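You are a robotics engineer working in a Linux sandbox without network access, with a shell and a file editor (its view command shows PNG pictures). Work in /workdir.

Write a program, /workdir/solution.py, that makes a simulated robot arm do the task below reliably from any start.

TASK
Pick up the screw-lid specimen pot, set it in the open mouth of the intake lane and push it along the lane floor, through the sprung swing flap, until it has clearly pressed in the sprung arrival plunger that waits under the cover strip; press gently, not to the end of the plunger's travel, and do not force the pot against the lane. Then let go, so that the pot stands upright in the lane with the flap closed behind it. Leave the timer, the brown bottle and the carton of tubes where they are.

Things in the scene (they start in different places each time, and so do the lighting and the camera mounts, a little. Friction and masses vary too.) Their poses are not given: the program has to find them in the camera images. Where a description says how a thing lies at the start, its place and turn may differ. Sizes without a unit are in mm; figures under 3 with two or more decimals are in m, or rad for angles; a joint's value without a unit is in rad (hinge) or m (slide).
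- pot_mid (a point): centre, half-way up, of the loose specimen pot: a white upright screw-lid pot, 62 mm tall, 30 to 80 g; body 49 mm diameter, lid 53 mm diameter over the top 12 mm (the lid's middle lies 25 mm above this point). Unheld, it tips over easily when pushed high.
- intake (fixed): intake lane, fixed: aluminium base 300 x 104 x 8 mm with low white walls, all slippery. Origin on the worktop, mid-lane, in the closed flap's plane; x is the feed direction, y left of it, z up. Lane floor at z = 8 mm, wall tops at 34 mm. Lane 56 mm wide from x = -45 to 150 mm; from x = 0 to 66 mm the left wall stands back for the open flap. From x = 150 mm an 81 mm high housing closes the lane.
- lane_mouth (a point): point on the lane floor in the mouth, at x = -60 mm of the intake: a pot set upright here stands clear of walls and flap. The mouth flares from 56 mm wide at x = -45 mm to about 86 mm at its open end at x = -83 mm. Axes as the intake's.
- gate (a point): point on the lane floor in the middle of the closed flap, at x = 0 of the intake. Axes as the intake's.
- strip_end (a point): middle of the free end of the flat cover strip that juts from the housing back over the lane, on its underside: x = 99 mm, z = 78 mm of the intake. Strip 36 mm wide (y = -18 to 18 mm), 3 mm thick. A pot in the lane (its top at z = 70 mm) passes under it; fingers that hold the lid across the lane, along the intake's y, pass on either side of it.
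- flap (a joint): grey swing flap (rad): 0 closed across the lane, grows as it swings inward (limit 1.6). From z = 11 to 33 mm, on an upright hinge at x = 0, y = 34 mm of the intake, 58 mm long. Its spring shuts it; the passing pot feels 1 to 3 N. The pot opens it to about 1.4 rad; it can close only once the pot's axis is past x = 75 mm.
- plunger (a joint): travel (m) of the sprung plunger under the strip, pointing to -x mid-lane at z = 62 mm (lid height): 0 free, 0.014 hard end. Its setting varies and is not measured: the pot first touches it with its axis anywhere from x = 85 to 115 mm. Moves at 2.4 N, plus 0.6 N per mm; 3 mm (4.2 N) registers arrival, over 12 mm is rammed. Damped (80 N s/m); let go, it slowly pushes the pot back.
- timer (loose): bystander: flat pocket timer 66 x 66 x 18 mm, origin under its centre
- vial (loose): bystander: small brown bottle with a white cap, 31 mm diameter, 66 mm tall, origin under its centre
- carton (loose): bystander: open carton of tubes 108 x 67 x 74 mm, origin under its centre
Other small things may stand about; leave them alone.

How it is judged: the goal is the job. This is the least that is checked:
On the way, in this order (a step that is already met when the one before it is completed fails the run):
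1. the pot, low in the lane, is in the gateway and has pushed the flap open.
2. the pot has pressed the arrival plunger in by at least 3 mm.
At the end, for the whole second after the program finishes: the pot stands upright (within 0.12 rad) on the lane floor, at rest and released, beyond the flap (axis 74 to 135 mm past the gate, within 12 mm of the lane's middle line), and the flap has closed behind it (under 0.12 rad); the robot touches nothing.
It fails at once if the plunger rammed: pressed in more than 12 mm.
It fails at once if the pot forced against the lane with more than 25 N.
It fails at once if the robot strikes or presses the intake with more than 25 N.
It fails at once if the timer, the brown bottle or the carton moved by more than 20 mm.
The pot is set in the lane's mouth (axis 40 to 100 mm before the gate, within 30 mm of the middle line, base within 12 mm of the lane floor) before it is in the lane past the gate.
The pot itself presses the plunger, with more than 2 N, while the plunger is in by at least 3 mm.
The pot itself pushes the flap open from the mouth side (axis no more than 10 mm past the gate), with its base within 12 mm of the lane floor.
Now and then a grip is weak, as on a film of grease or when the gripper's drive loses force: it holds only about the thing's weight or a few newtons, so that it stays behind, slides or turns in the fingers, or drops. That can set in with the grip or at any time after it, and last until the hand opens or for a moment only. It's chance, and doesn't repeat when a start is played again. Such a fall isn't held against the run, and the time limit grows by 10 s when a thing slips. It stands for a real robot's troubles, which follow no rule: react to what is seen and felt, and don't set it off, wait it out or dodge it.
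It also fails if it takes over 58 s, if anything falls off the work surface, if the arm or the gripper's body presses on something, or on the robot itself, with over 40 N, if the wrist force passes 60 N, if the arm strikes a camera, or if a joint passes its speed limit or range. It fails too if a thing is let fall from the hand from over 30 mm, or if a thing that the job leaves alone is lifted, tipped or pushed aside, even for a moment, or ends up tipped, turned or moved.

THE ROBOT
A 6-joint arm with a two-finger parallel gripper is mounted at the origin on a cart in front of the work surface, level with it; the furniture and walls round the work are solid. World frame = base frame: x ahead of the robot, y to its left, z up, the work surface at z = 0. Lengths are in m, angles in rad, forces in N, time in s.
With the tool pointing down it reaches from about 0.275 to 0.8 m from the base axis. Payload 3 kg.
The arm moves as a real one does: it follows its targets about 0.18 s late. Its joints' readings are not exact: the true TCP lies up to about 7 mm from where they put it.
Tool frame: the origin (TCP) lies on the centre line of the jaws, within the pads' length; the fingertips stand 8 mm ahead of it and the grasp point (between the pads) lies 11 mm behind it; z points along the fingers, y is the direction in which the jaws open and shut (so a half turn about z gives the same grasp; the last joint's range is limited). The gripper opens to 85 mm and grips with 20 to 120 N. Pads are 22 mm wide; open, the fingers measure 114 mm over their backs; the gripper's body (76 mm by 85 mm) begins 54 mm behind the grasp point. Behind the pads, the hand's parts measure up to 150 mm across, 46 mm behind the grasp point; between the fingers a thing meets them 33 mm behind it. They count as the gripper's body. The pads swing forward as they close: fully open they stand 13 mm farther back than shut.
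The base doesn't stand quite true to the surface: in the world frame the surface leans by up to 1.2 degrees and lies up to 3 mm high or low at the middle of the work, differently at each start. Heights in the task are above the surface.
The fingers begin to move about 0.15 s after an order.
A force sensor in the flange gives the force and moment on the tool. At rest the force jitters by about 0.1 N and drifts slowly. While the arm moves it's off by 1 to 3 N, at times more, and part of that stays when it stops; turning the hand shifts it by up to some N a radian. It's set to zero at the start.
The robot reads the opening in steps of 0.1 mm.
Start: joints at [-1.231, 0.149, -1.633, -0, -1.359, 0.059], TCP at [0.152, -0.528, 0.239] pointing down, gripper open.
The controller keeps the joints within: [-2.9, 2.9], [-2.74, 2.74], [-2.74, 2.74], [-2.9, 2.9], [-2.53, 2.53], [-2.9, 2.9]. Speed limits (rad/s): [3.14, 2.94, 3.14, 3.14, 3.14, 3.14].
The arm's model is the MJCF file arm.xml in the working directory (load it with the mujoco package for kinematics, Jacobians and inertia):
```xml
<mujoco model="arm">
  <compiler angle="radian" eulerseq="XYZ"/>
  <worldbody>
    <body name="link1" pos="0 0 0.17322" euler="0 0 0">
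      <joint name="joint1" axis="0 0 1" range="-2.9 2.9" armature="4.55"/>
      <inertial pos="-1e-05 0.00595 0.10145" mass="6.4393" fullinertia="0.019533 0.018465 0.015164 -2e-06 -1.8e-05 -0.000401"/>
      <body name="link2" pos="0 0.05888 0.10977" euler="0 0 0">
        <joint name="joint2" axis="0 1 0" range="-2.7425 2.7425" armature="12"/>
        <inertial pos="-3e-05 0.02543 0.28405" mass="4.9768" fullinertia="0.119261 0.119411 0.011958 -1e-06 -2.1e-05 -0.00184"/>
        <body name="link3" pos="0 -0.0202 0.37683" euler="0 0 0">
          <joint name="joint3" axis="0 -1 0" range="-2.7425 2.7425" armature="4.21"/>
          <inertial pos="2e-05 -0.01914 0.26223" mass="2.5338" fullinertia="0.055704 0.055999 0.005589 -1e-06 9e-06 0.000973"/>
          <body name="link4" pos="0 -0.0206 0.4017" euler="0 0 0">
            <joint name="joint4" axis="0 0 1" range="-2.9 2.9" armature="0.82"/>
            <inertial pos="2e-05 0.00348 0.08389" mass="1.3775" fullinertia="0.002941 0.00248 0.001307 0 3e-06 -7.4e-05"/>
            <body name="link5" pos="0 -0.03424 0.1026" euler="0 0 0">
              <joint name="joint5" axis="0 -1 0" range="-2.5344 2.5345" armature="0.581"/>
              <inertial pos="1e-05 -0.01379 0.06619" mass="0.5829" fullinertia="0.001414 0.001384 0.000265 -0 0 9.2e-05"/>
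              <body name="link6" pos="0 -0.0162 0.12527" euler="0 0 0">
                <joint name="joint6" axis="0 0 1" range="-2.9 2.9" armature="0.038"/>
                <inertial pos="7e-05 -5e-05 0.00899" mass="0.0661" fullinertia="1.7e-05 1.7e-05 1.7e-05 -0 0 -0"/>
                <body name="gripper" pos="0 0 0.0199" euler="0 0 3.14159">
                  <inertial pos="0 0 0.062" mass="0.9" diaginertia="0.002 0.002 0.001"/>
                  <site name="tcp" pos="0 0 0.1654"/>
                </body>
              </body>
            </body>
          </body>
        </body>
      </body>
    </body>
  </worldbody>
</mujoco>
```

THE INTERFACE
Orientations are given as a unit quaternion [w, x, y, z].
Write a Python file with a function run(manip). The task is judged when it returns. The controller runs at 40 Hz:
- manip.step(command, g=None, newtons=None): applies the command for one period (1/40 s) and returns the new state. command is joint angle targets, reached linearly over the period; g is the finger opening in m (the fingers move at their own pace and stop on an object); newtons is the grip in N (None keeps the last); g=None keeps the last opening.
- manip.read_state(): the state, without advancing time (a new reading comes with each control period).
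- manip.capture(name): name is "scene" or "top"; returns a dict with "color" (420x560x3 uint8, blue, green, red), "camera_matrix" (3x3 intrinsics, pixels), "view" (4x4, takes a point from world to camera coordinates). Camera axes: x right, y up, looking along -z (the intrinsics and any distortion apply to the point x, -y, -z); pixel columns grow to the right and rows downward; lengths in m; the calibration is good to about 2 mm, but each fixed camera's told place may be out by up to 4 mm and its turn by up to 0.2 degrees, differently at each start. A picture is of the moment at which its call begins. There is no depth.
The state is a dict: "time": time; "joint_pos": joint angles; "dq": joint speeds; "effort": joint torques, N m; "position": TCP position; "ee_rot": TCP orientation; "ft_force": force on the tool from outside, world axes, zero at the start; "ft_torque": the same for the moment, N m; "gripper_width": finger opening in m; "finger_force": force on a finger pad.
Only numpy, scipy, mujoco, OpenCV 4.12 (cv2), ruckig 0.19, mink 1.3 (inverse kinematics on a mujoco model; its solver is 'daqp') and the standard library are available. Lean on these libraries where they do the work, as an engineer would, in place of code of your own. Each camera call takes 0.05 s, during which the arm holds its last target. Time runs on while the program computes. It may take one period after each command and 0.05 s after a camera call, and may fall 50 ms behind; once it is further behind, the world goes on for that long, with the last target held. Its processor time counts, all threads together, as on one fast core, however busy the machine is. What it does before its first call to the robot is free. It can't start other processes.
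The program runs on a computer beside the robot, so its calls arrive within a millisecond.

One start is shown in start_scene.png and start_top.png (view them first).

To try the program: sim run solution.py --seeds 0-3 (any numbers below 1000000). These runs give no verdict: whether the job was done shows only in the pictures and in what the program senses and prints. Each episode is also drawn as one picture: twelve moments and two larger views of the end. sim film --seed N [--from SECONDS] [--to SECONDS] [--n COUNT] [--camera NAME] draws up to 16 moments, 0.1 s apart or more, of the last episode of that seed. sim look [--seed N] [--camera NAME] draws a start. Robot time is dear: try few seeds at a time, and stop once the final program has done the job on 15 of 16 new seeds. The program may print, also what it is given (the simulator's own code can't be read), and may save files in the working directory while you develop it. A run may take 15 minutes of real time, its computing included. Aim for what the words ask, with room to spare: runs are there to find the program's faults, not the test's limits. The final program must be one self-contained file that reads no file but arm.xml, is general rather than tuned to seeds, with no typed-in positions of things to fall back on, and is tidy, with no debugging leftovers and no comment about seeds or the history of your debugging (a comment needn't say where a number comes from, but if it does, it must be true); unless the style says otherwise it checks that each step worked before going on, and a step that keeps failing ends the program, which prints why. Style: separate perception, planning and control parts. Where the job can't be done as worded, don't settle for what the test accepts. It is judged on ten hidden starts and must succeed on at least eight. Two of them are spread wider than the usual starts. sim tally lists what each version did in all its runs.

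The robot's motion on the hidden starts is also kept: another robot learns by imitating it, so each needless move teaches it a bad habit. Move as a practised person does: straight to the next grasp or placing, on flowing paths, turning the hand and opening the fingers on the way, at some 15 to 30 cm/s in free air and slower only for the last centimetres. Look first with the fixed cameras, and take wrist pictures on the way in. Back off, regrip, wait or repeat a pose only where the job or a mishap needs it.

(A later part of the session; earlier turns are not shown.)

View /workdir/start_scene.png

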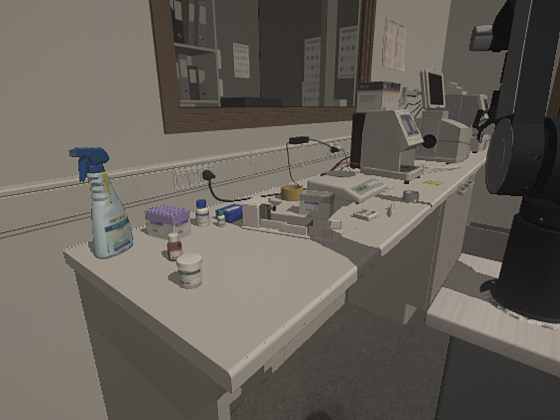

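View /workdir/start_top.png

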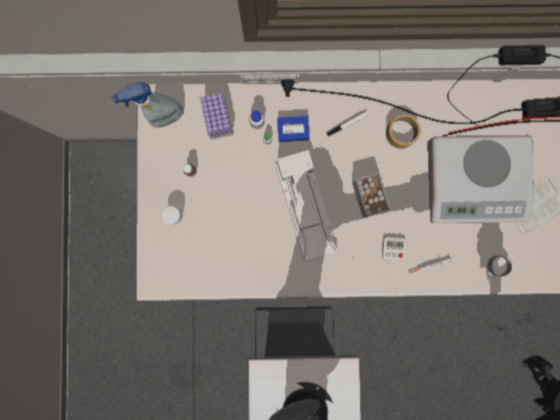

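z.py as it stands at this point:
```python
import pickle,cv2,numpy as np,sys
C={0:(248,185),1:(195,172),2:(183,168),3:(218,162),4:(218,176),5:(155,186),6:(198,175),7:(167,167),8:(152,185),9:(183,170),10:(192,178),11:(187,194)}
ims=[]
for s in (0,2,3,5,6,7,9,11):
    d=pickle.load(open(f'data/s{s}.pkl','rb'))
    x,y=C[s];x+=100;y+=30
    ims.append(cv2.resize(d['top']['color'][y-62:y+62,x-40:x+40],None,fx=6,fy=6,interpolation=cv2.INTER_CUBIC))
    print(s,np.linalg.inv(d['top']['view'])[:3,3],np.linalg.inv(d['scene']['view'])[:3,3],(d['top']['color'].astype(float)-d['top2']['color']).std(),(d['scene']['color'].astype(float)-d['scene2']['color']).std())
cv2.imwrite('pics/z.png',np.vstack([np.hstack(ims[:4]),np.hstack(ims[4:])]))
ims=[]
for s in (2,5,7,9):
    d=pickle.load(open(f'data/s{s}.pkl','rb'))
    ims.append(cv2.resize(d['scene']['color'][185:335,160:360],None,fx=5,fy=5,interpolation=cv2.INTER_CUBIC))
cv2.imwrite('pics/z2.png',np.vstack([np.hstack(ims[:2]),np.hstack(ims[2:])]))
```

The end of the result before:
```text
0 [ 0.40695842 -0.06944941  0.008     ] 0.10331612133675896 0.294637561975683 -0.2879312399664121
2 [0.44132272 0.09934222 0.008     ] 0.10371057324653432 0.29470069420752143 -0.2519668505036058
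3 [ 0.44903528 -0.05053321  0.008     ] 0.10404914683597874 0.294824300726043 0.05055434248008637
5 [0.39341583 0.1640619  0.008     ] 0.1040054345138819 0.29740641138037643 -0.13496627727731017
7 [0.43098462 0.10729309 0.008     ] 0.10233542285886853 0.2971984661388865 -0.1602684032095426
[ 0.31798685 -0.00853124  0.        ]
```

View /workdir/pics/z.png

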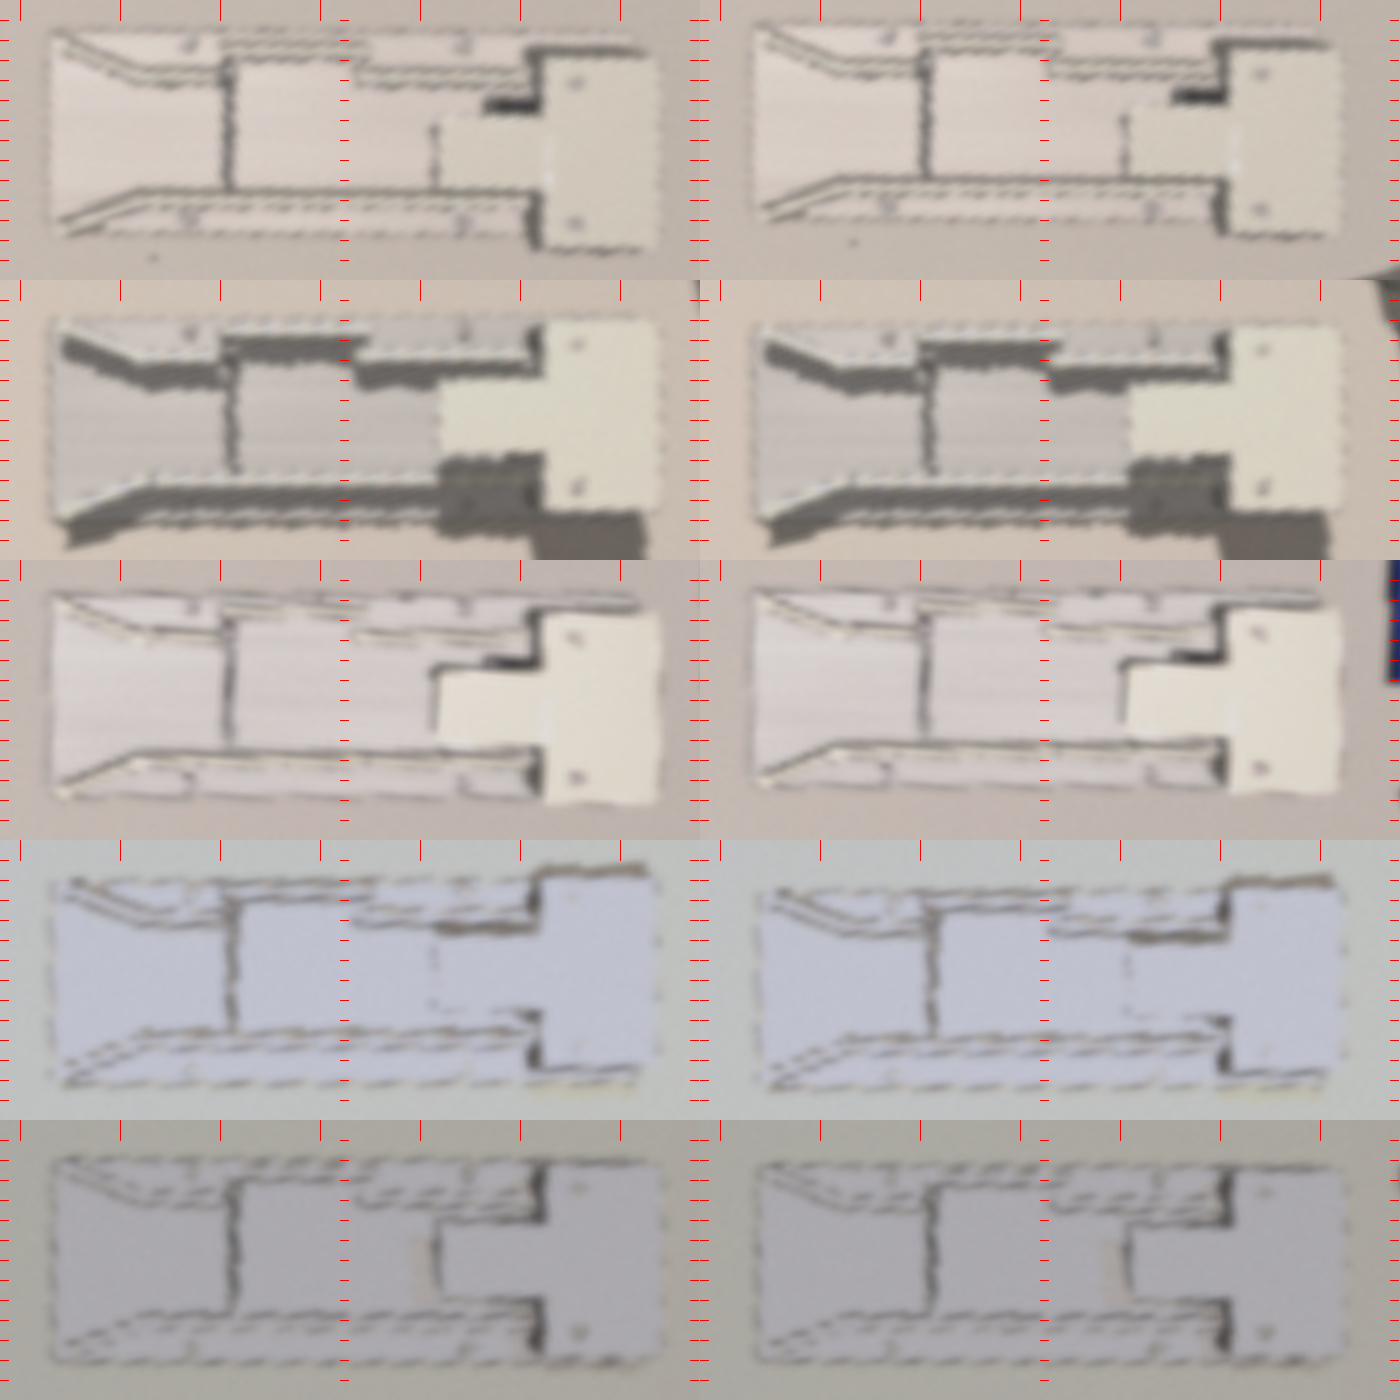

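```bash
cd /workdir; cat > p_head.py <<'E'
from dataclasses import dataclass

import cv2
import mujoco
import numpy as np
from scipy.interpolate import BSpline
from scipy.optimize import least_squares, minimize
from scipy.spatial.transform import Rotation

cv2.setNumThreads(1)

# Geometry of the job (m); lane figures are in the intake's frame.
POT_HEIGHT, LID_HEIGHT = 0.062, 0.012
LID_RADIUS, BODY_RADIUS = 0.0265, 0.0245
FLOOR_Z, WALL_Z, HOUSING_Z = 0.008, 0.034, 0.081
UP = np.array([0.0, 0.0, 1.0])


class Failure(Exception):
    """A step that cannot be completed; the message says why."""


def rot_z(yaw):
    c, s = np.cos(yaw), np.sin(yaw)
    return np.array([[c, -s, 0.0], [s, c, 0.0], [0.0, 0.0, 1.0]])


def unit(v):
    return v / (np.linalg.norm(v, axis=-1, keepdims=True) + 1e-12)

E
cat > p_per.py <<'E'

# =============================================================================
# Perception
# =============================================================================

class Picture:
    """One camera picture with its projection and an oriented edge measure."""

    def __init__(self, shot):
        self.color = shot["color"]
        self.K = np.asarray(shot["camera_matrix"], float)
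        view = np.asarray(shot["view"], float)
        self.R = np.diag([1.0, -1.0, -1.0]) @ view[:3, :3]
        self.eye = -view[:3, :3].T @ view[:3, 3]
        log = np.log(self.color.astype(np.float32) + 20.0)
        self.log = cv2.GaussianBlur(log, (0, 0), 0.6)
        orders = [(1, 0, 1 / 8), (0, 1, 1 / 8), (2, 0, 1 / 4), (1, 1, 1 / 4), (0, 2, 1 / 4)]
        self.derivatives = [cv2.Sobel(self.log, cv2.CV_32F, dx, dy, scale=k) for dx, dy, k in orders]

    def project(self, points):
        q = (points - self.eye) @ (self.K @ self.R).T
        return q[..., :2] / q[..., 2:]

    @staticmethod
    def sample(image, pixels):
        grid = np.ascontiguousarray(pixels.reshape(-1, pixels.shape[-2], 2), np.float32)
        values = cv2.remap(image, grid, None, cv2.INTER_LINEAR, borderMode=cv2.BORDER_REPLICATE)
        return values.reshape(pixels.shape[:-1] + image.shape[2:])

    def edge_strength(self, points, tangents):
        """0..1 for each model point: how clearly a step or thin line runs along its tangent."""
        pixels = self.project(points)
        along = unit(self.project(points + 1e-3 * tangents) - pixels).astype(np.float32)
        nx, ny = -along[..., 1:], along[..., :1]
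        gx, gy, gxx, gxy, gyy = (self.sample(d, pixels) for d in self.derivatives)
        step, sideways = nx * gx + ny * gy, ny * gx - nx * gy
        line = nx * nx * gxx + 2 * nx * ny * gxy + ny * ny * gyy
        across = np.sqrt(np.mean(step ** 2 + line ** 2, axis=-1))
        clutter = np.sqrt(np.mean(sideways ** 2, axis=-1))
        return across / (across + 2 * clutter + 0.03)


class PlanView:
    """The top picture resampled on a level plane over the arm's reach, as a field of edge directions."""

    CELL = 0.003
    XS, YS = np.arange(0.15, 1.0, CELL), np.arange(-0.75, 0.75, CELL)

    def __init__(self, top, height):
        x, y = np.meshgrid(self.XS, self.YS)
        self.points = np.stack([x, y, np.full_like(x, height)], axis=-1)
        plan = top.sample(top.log, top.project(self.points))
        gx, gy = (cv2.Sobel(plan, cv2.CV_32F, dx, 1 - dx, scale=1 / 8) for dx in (1, 0))
        mean = np.full((1, 3), 1 / 3, np.float32)
        xx, xy, yy = (cv2.GaussianBlur(cv2.transform(g, mean), (0, 0), 0.8) for g in (gx * gx, gx * gy, gy * gy))
        self.field = np.dstack([yy - xx, -2 * xy]) / (xx + yy + 0.008 ** 2)[..., None]

    def match(self, points, tangents, count):
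        """The best places for an outline given about its centre, as (score, point) pairs."""
        cells = np.round(points[:, :2] / self.CELL).astype(int)
        hx, hy = np.abs(cells).max(axis=0)
        angle = 2 * np.arctan2(tangents[:, 1], tangents[:, 0])
        template = np.zeros((2 * hy + 1, 2 * hx + 1, 2), np.float32)
        np.add.at(template, (cells[:, 1] + hy, cells[:, 0] + hx), np.c_[np.cos(angle), np.sin(angle)] / len(cells))
        scores = cv2.matchTemplate(self.field, template, cv2.TM_CCORR)
        found = []
        for _ in range(count):
            _, score, _, (col, row) = cv2.minMaxLoc(scores)
            found.append((score, self.points[row + hy, col + hx]))
            cv2.circle(scores, (col, row), 6, -1.0, -1)
        return found


def box(x0, x1, y0, y1):
    return [(x0, y0), (x1, y0), (x1, y1), (x0, y1)]


class LaneModel:
    """The intake as upright convex prisms (anticlockwise outline, bottom, top, in mm)."""

    CENTRE = np.array([0.060, 0.0, WALL_Z])
    PRISMS = [
        (box(-90, 210, -52, 52), 0, 8),
        (box(-45, 150, -35, -28), 8, 34),
        (box(-45, -5, 28, 35), 8, 34),
        (box(-4, 70, 41, 48), 8, 34),
        (box(64, 150, 28, 35), 8, 34),
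        ([(-83, 43), (-45, 28), (-43, 35), (-80.5, 49.5)], 8, 34),
        ([(-83, -43), (-80.5, -49.5), (-43, -35), (-45, -28)], 8, 34),
        (box(-1.5, 1.5, -24, 34), 11, 33),
        (box(150, 206, -48, 48), 8, 81),
        (box(99, 150, -18, 18), 78, 81),
    ]

    def __init__(self):
        points, tangents, self.solids = [], [], []
        for outline, bottom, top in self.PRISMS:
            low, high = (np.c_[outline, np.full(4, z)] / 1000 for z in (bottom, top))
            sides = unit(np.cross(np.roll(low, -1, axis=0) - low, UP))
            normals = np.vstack([sides, UP, -UP])
            self.solids.append((normals, np.sum(normals * np.vstack([low, high[:1], low[:1]]), axis=1)))
            for starts, ends in ((high, np.roll(high, -1, axis=0)), (low, np.roll(low, -1, axis=0)), (low, high)):
                for a, b in zip(starts, ends):
                    n = int(np.linalg.norm(b - a) / 0.006)
                    points += [a + (b - a) * (i + 0.5) / n for i in range(n) if n > 1]
                    tangents += [unit(b - a)] * (n if n > 1 else 0)
        self.points, self.tangents = np.array(points), np.array(tangents)

    def edges_seen_from(self, eye):
        """Edge points (about the centre) and tangents that are not hidden from an eye in the lane's frame."""
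        rays = unit(eye - self.points)
        hidden = np.zeros(len(rays), bool)
        for normals, offsets in self.solids:
            rate = rays @ normals.T + 1e-9
            reach = (offsets - 2e-4 - self.points @ normals.T) / rate
            enter = np.where(rate < 0, reach, 0.0).max(axis=1)
            hidden |= enter < np.where(rate > 0, reach, np.inf).min(axis=1)
        return self.points[~hidden] - self.CENTRE, self.tangents[~hidden]

    def edges(self, picture, centre, yaw):
        turn = rot_z(yaw)
        points, tangents = self.edges_seen_from((picture.eye - centre) @ turn + self.CENTRE)
        keep = np.ones(len(points), bool)
        if unit(picture.eye - centre)[2] > 0.8:  # from above, only the upper rims show
            keep = (np.abs(tangents[:, 2]) < 0.5) & self.on_rim(points + self.CENTRE)
        return points[keep] @ turn.T, tangents[keep] @ turn.T

    @staticmethod
    def on_rim(points):
        x, y, z = np.round(np.abs(points.T) * 1000)
        return np.isin(z, (33, 34, 81)) | ((z == 8) & ((y == 52) | (x == 210) | ((x == 90) & (points[:, 0] < 0))))


def circle(radius, count):
    angle = np.linspace(0, 2 * np.pi, count, endpoint=False)
    radial = np.c_[np.cos(angle), np.sin(angle), np.zeros(count)]
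    return radius * radial, np.cross(UP, radial)


def pot_edges(picture, lid):
    """Edges of the upright pot about the middle of its lid's top face."""
    rim, along = circle(LID_RADIUS - 0.0005, 40)
    ray = unit(picture.eye - lid)
    if ray[2] > 0.8:
        return rim, along
    side = unit(np.cross(UP, ray))
    near = rim @ unit(np.cross(side, UP)) > 0.3 * LID_RADIUS
    flanks = [sign * side * (LID_RADIUS if depth < LID_HEIGHT else BODY_RADIUS - 0.0005) - depth * UP
              for sign in (-1, 1) for depth in np.arange(0.002, POT_HEIGHT - 0.01, 0.004)]
    return (np.vstack([rim, rim[near] - LID_HEIGHT * UP, flanks]),
            np.vstack([along, along[near], np.tile(UP, (len(flanks), 1))]))


def align(picture, edges, centre, reach, may_turn=False):
    """Slide an edge model across the line of sight until it fits: (score, centre, added yaw)."""
    points, tangents = edges
    sight = unit(centre - picture.eye)
    right = unit(np.cross(picture.R[1], sight))
    pixel = np.linalg.norm(centre - picture.eye) / picture.K[0, 0]
    basis = pixel * np.array([right, np.cross(sight, right)])
    span = np.arange(-np.ceil(reach / pixel), np.ceil(reach / pixel) + 1)
    shifts = np.stack(np.meshgrid(span, span), axis=-1).reshape(-1, 2)
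    scores = picture.edge_strength(centre + (shifts @ basis)[:, None] + points, tangents).mean(axis=1)
    yaw_step = 0.02

    def cost(v):
        turn = rot_z(v[2] * yaw_step if may_turn else 0.0).T
        return -picture.edge_strength(centre + v[:2] @ basis + points @ turn, tangents @ turn).mean()

    start = np.r_[shifts[scores.argmax()], [0.0] * may_turn]
    simplex = np.vstack([start, start + 0.6 * np.eye(len(start))])
    fit = minimize(cost, start, method="Nelder-Mead",
                   options=dict(initial_simplex=simplex, xatol=0.05, fatol=1e-3, maxfev=80))
    return -fit.fun, centre + fit.x[:2] @ basis, fit.x[2] * yaw_step if may_turn else 0.0


@dataclass
class Sighting:
    """Where each camera, by its own calibration, places a thing's reference point."""
    score: float
    points: dict
    yaw: float = 0.0


def sight_lane(pictures):
    model, top, scene = LaneModel(), pictures["top"], pictures["scene"]
    plan = PlanView(top, WALL_Z)
    points, tangents = model.edges(top, top.eye * [1, 1, 0], 0.0)
    guesses = [(score, centre, yaw) for yaw in np.radians(np.arange(-60, 61, 4))
               for score, centre in plan.match(points @ rot_z(yaw).T, tangents @ rot_z(yaw).T, 1)]
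    sightings = []
    for _, centre, yaw in sorted(guesses, key=lambda guess: -guess[0])[:2]:
        score, centre, turn = align(top, model.edges(top, centre, yaw), centre, 0.008, may_turn=True)
        sightings.append((score, centre, yaw + turn))
    top_score, centre, yaw = max(sightings, key=lambda sighting: sighting[0])
    scene_score, scene_centre, turn = align(scene, model.edges(scene, centre, yaw), centre, 0.014, may_turn=True)
    return Sighting(top_score + scene_score, {"top": centre, "scene": scene_centre}, yaw + turn / 3)


def sight_pot(pictures):
    top, scene = pictures["top"], pictures["scene"]
    face = np.vstack([circle(radius, 12)[0] for radius in (0.006, 0.012, 0.018)])
    sightings = []
    for _, lid in PlanView(top, POT_HEIGHT).match(*circle(LID_RADIUS, 60), 12):
        shade = top.sample(top.log, top.project(lid + face))
        if shade.std(axis=0).max() > 0.06 or np.ptp(shade.mean(axis=0)) > 0.3:  # the lid is plain white
            continue
        top_score, lid, _ = align(top, pot_edges(top, lid), lid, 0.003)
        scene_score, scene_lid, _ = align(scene, pot_edges(scene, lid), lid, 0.014)
        sightings.append(Sighting(top_score + scene_score, {"top": lid, "scene": scene_lid}))
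    return sorted(sightings, key=lambda sighting: -sighting.score)


def triangulate(pictures, sightings, heights):
    """Most likely places of points at known heights above the bench, given that the camera
    mounts and the bench's plane are each a little off. Also returns the bench's normal."""
    guess = np.array([sighting.points["top"] for sighting in sightings])
    middle = guess[:, :2].mean(axis=0)
    spread = np.r_[0.002, 0.009, 0.009, np.tile([0.0022] * 3 + [0.0016] * 3, len(pictures))]

    def places(v):
        xy = guess[:, :2] + 1e-3 * v[len(spread):].reshape(-1, 2)
        lift, *slope = v[:3] * spread[:3]
        normal = unit(np.r_[np.negative(slope), 1.0])
        return np.c_[xy, lift + (xy - middle) @ slope] + np.outer(heights, normal), normal

    def residuals(v):
        points, mounts = places(v)[0], (v[3:len(spread)] * spread[3:]).reshape(-1, 2, 3)
        errors = [v[:len(spread)]]
        for (name, picture), (shift, turn) in zip(pictures.items(), mounts):
            seen = np.array([sighting.points[name] for sighting in sightings])
            told = points + shift + np.cross(turn, points - picture.eye)
            errors.append((picture.project(told) - picture.project(seen)).ravel() / 0.4)
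        return np.concatenate(errors)

    return places(least_squares(residuals, np.zeros(len(spread) + 2 * len(guess)), method="lm").x)

E
cat > tper.py <<'E'
import pickle,time,sys
exec(open('p_head.py').read()+open('p_per.py').read())
np.set_printoptions(precision=1,suppress=True)
tiles=[]
for s in range(int(sys.argv[1]),int(sys.argv[2])):
    d=pickle.load(open(f'data/s{s}.pkl','rb'))
    t=time.process_time()
    pics={n:Picture(d[n]) for n in ('top','scene')}
    L=sight_lane(pics);t1=time.process_time();P=sight_pot(pics);t2=time.process_time()
    pts,nrm=triangulate(pics,[L,P[0]],[WALL_Z,POT_HEIGHT])
    print(s,'%.2f %.2f %.2f'%(t1-t,t2-t1,time.process_time()-t2),'L %.2f %.1f'%(L.score,np.degrees(L.yaw)),pts[0]*1e3,(L.points['scene']-L.points['top'])*1e3,'P',['%.2f'%p.score for p in P],pts[1]*1e3,(P[0].points['scene']-P[0].points['top'])*1e3)
    row=[];m=LaneModel()
    for n,p in pics.items():
      for c,e,w,h in ((L.points[n],m.edges(p,L.points[n],L.yaw)[0],40 if n=='top' else 70,60 if n=='top' else 30),(P[0].points[n],pot_edges(p,P[0].points[n])[0],18,30)):
        u,v=p.project(c).astype(int);k=4 if h==60 else 8
        if h==60: w=30
        im=cv2.resize(cv2.getRectSubPix(p.color,(2*w,2*h),(u-.5,v-.5)),None,fx=k,fy=k,interpolation=cv2.INTER_CUBIC)
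        for q in p.project(c+e): cv2.circle(im,tuple(np.round((q-[u-w,v-h]+.5)*k-.5).astype(int)),1,(0,0,255),-1)
        row.append(im)
    tiles.append(np.hstack(row))
cv2.imwrite('pics/z.png',np.vstack(tiles[:4]))
E
python tper.py 0 12; python tper.py 4 8 >/dev/null
```

View /workdir/pics/z.png

```text
0 1.52 0.15 0.02 L 1.19 -16.8 [ 544.4 -112.    36.2] [-6.6 -3.9 -0.4] P ['1.19', '1.13'] [ 793.5 -289.2   56.3] [  2.1   5.5 -14.2]
1 1.49 0.13 0.02 L 1.26 14.7 [555.2  19.9  33.8] [0.6 0.4 0.1] P ['1.22', '1.17'] [463.4 245.2  62.9] [ 0.7 -0.3  1.5]
2 1.47 0.13 0.02 L 1.22 -13.6 [584.   61.6  33.3] [-1.7  1.3 -5.6] P ['1.21', '1.04'] [ 785.4 -295.2   57.9] [ -9.3  -3.8 -11.4]
3 1.44 0.13 0.02 L 1.21 1.2 [595.9 -37.7  33.9] [-3.1 -1.5 -1.8] P ['1.18', '1.14'] [422.5 361.8  60.2] [ 2.5  5.4 -3.5]
4 1.45 0.14 0.02 L 1.14 -14.5 [579.8 -47.8  35.9] [4.7 1.3 4.4] P ['1.16', '0.80'] [ 791.6 -284.    62.2] [13.8  9.1  2.7]
5 1.46 0.13 0.02 L 1.15 -7.2 [543.5 147.9  37.7] [ 2.8  2.7 -0.6] P ['1.24', '1.20'] [ 786.7 -286.3   54.4] [-10.5  -3.5 -15.2]
6 1.43 0.11 0.02 L 1.08 -4.2 [562.7   9.   36.6] [3.2 1.1 2.2] P ['1.16'] [ 788.3 -293.9   59.3] [-7.8 -4.2 -4.3]
7 1.45 0.12 0.02 L 1.17 -9.5 [577.2  84.   35.1] [-3.2 -1.  -3.8] P ['1.22'] [ 786.6 -290.8   56.6] [-15.4  -8.2 -13.1]
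8 1.43 0.11 0.02 L 1.17 10.1 [551.7 140.9  34.8] [ 1.6  2.5 -2. ] P ['1.16'] [ 787.2 -289.3   58.6] [-11.1  -6.1  -7.9]
9 1.40 0.13 0.02 L 1.14 9.5 [583.9  75.2  32.4] [-10.   -6.   -5.1] P ['1.25', '1.10'] [ 782.1 -291.    60.6] [-11.9  -7.   -6. ]
10 1.41 0.15 0.02 L 1.24 -12.3 [552.7  16.1  35.2] [-3.8 -2.4 -1. ] P ['1.19', '1.18', '0.78'] [ 786.3 -286.8   58.8] [-18.7 -12.   -7.4]
11 1.42 0.15 0.02 L 1.17 -15.7 [532.5  59.5  34.6] [ 3.   3.2 -2.2] P ['1.12', '0.92', '0.49'] [366.9 418.   57.8] [-1.8  3.9 -6.5]
```

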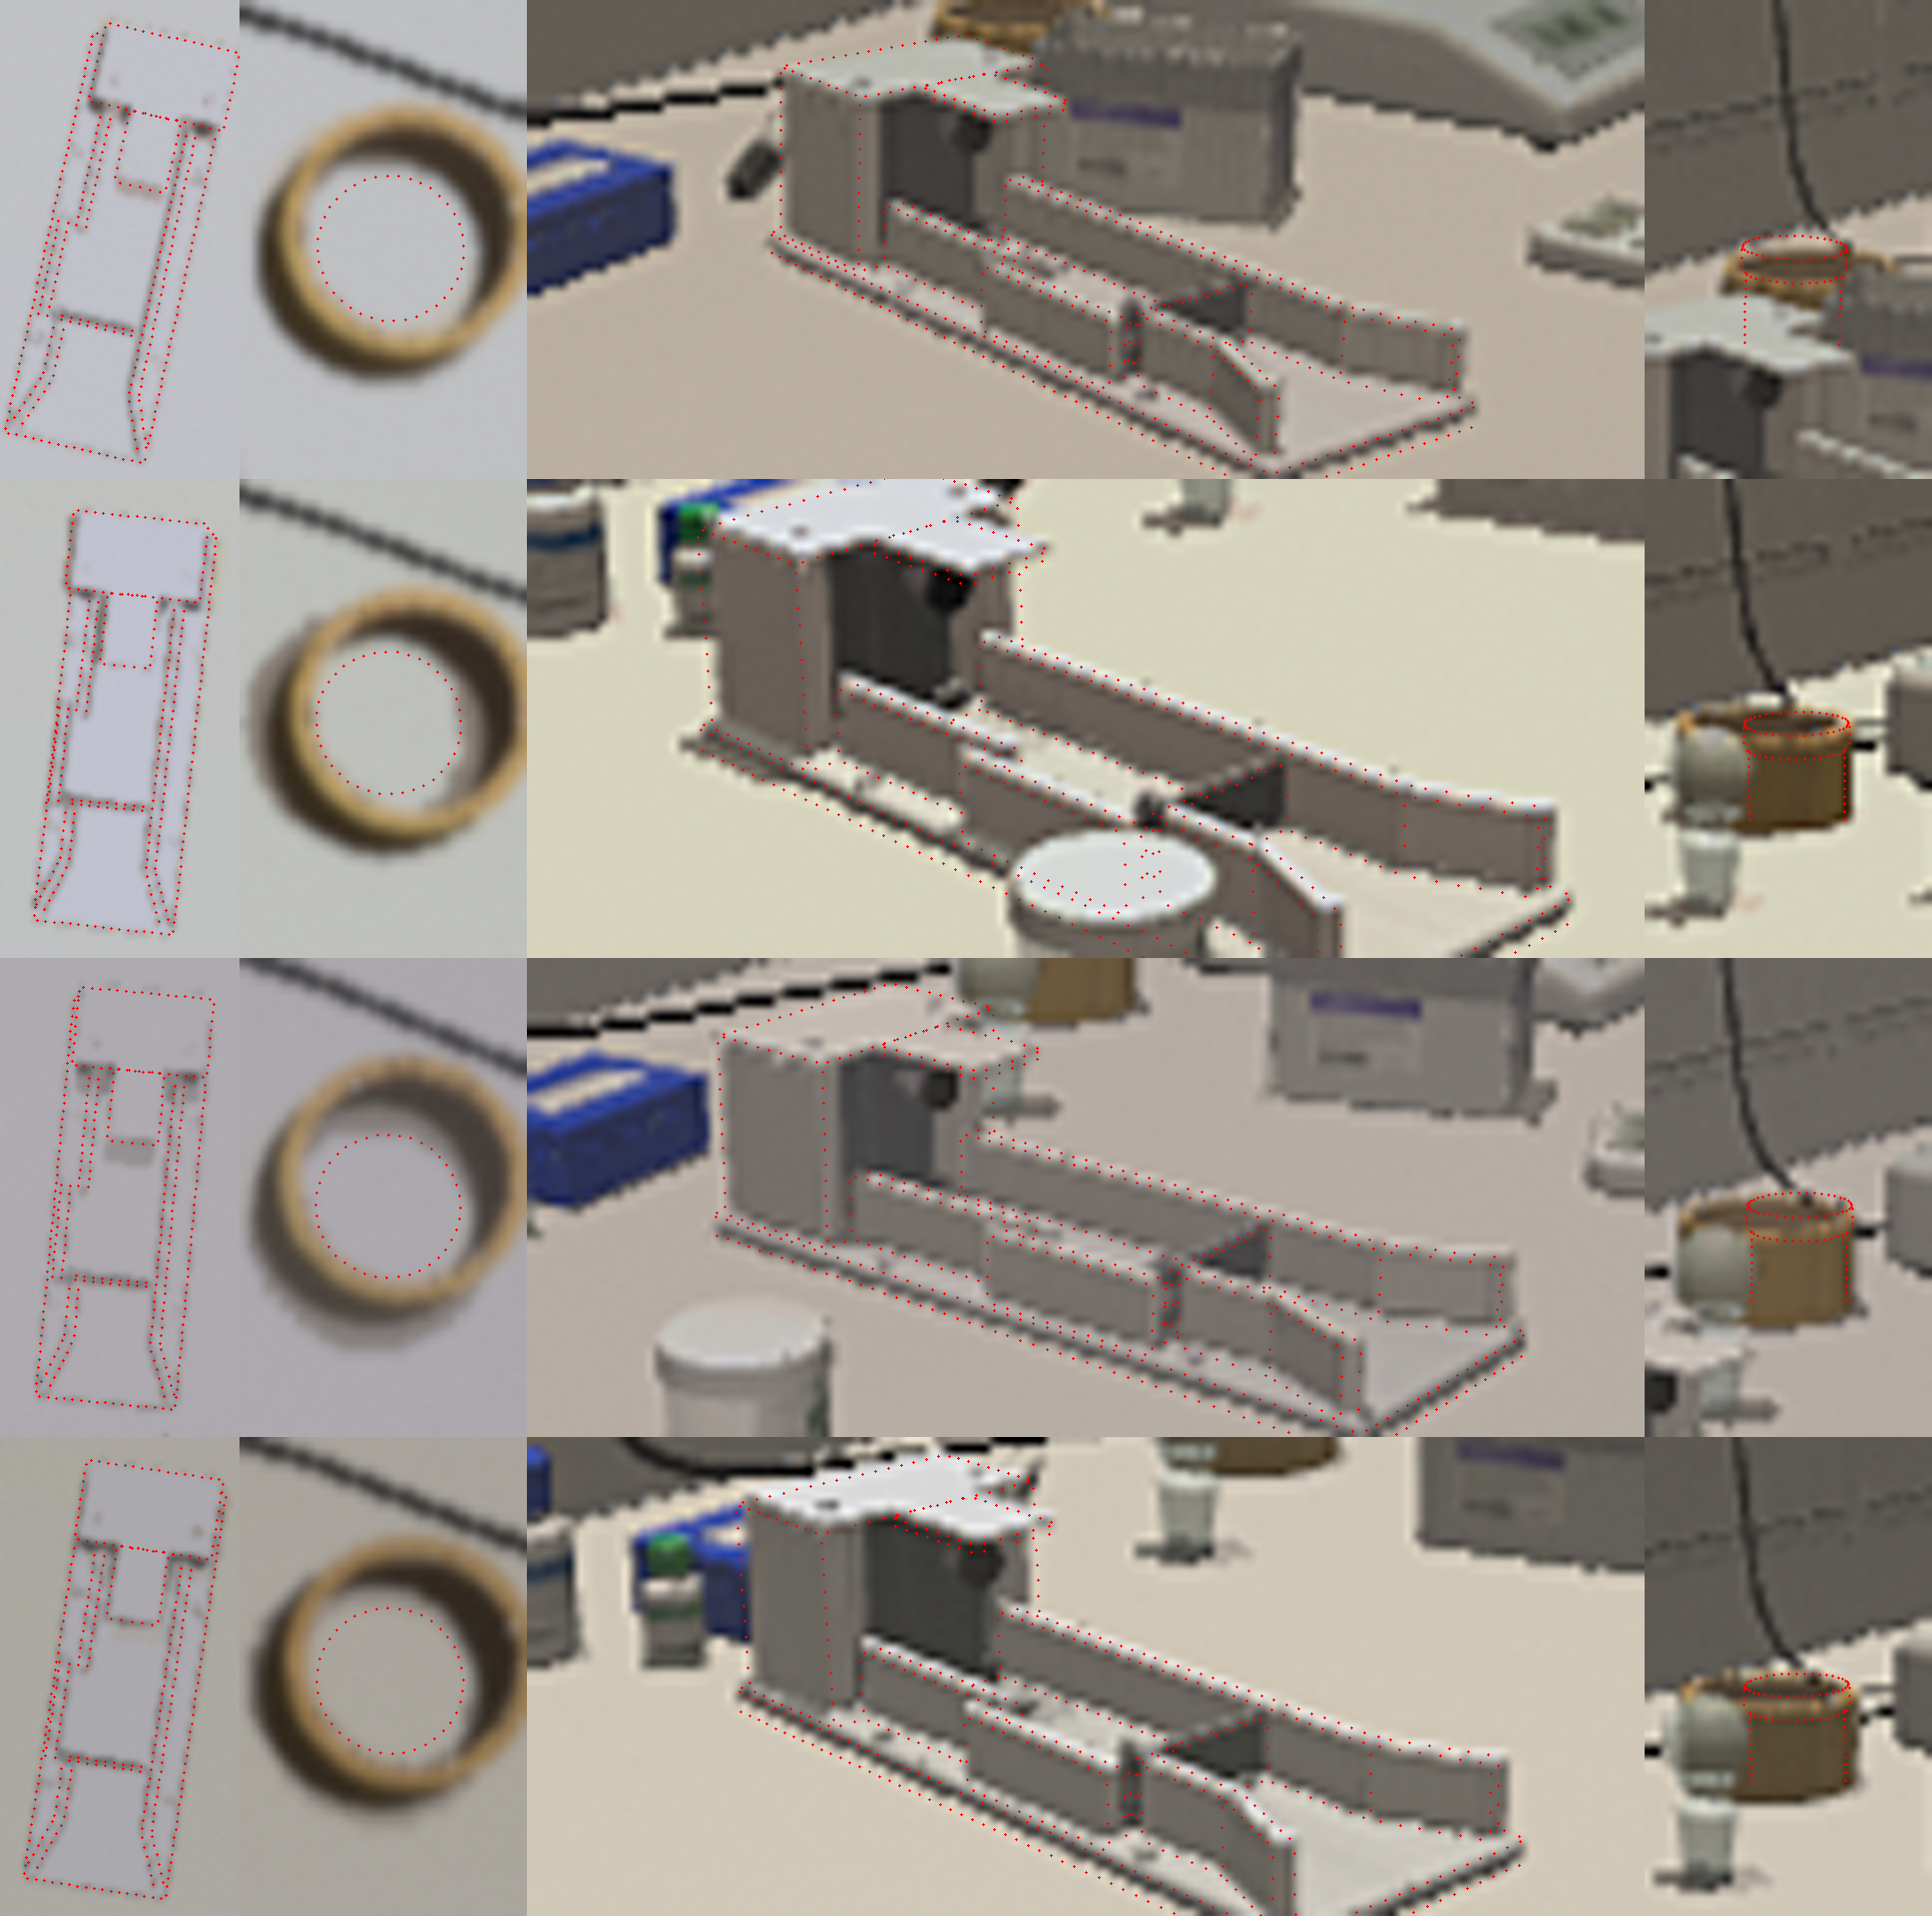

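```bash
cd /workdir; cat > t2.py <<'E'
import pickle,time,sys
exec(open('p_head.py').read()+open('p_per.py').read())
np.set_printoptions(precision=2,suppress=True,linewidth=200)
face = np.vstack([circle(radius, 12)[0] for radius in (0.006, 0.012, 0.018)])
C={0:(75,183),1:(115,208),2:(75,207),3:(81,225),4:(64,216),5:(107,226),6:(126,183),7:(43,217),8:(109,207),9:(87,180),10:(122,222),11:(56,252)}
tl=[]
for s in range(12):
    d=pickle.load(open(f'data/s{s}.pkl','rb'))
    top=Picture(d['top']);scene=Picture(d['scene'])
    for i,(sc,lid) in enumerate(PlanView(top, POT_HEIGHT).match(*circle(LID_RADIUS, 60), 200)):
        if np.linalg.norm(top.project(lid)-np.add(C[s],(100,30)))<5:
            sh=top.sample(top.log, top.project(lid + face))
            a,lid,_=align(top,pot_edges(top,lid),lid,.003); b,l2,_=align(scene,pot_edges(scene,lid),lid,.014)
            s2=scene.sample(scene.log,scene.project(l2+face))
            print(s,i,'%.2f'%sc,sh.std(0),sh.mean(0),np.array([a,b]),(l2-lid)*1e3,s2.std(0),s2.mean(0))
            for p,c in ((top,lid),(scene,l2)):
                u,v=p.project(c).astype(int);k=6;w=25;h=35;v+=15
                im=cv2.resize(cv2.getRectSubPix(p.color,(2*w,2*h),(u-.5,v-.5)),None,fx=k,fy=k,interpolation=cv2.INTER_CUBIC)
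                for q in p.project(c+pot_edges(p,c)[0]): cv2.circle(im,tuple(np.round((q-[u-w,v-h]+.5)*k-.5).astype(int)),1,(0,0,255),-1)
                tl.append(im)
            break
cv2.imwrite('pics/z.png',np.vstack([np.hstack(tl[i:i+6]) for i in range(0,len(tl)-5,6)]))
E
python t2.py
```

View /workdir/pics/z.png

```text
0 4 0.76 [0.02 0.01 0.01] [5.4  5.43 5.47] [0.56 0.57] [-2.72 -8.11  4.2 ] [0.01 0.01 0.01] [5.24 5.29 5.32]
1 1 0.82 [0.02 0.02 0.01] [5.32 5.4  5.44] [0.62 0.59] [ 0.74 -0.27  1.5 ] [0.01 0.01 0.01] [5.2  5.3  5.37]
2 3 0.74 [0.03 0.01 0.  ] [5.43 5.45 5.46] [0.56 0.49] [-3.08 -2.69 -1.75] [0.02 0.02 0.02] [5.16 5.22 5.26]
3 5 0.72 [0.03 0.02 0.02] [5.44 5.45 5.49] [0.55 0.63] [ 2.47  5.37 -3.52] [0.01 0.01 0.01] [5.27 5.32 5.35]
4 13 0.46 [0.24 0.21 0.19] [5.21 5.19 5.2 ] [0.43 0.6 ] [ 9.26 12.26 -0.81] [0.01 0.   0.  ] [5.3  5.34 5.33]
5 6 0.69 [0.03 0.03 0.03] [5.41 5.35 5.34] [0.53 0.67] [1.55 0.33 1.56] [0.01 0.01 0.01] [5.46 5.47 5.45]
6 10 0.48 [0.11 0.09 0.09] [5.2  5.18 5.2 ] [0.4  0.57] [13.33  8.21  6.16] [0.02 0.01 0.  ] [5.32 5.35 5.37]
7 7 0.58 [0.15 0.14 0.13] [5.2  5.18 5.19] [0.54 0.6 ] [-1.51 -3.42  0.96] [0.01 0.   0.  ] [5.43 5.47 5.47]
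8 6 0.60 [0.1  0.08 0.06] [5.42 5.36 5.34] [0.49 0.66] [ 1.35  1.56 -0.3 ] [0.01 0.01 0.  ] [5.26 5.37 5.36]
9 6 0.57 [0.04 0.03 0.03] [5.39 5.36 5.37] [0.45 0.65] [-3.28 -1.07 -4.67] [0.01 0.01 0.  ] [5.44 5.47 5.47]
10 2 0.87 [0.03 0.02 0.01] [5.42 5.46 5.49] [0.62 0.56] [-0.04 -2.84  5.02] [0.01 0.01 0.01] [5.18 5.26 5.33]
11 1 0.81 [0.01 0.01 0.01] [5.34 5.37 5.43] [0.59 0.53] [-1.82  3.85 -6.46] [0.02 0.02 0.02] [5.   5.05 5.1 ]
```

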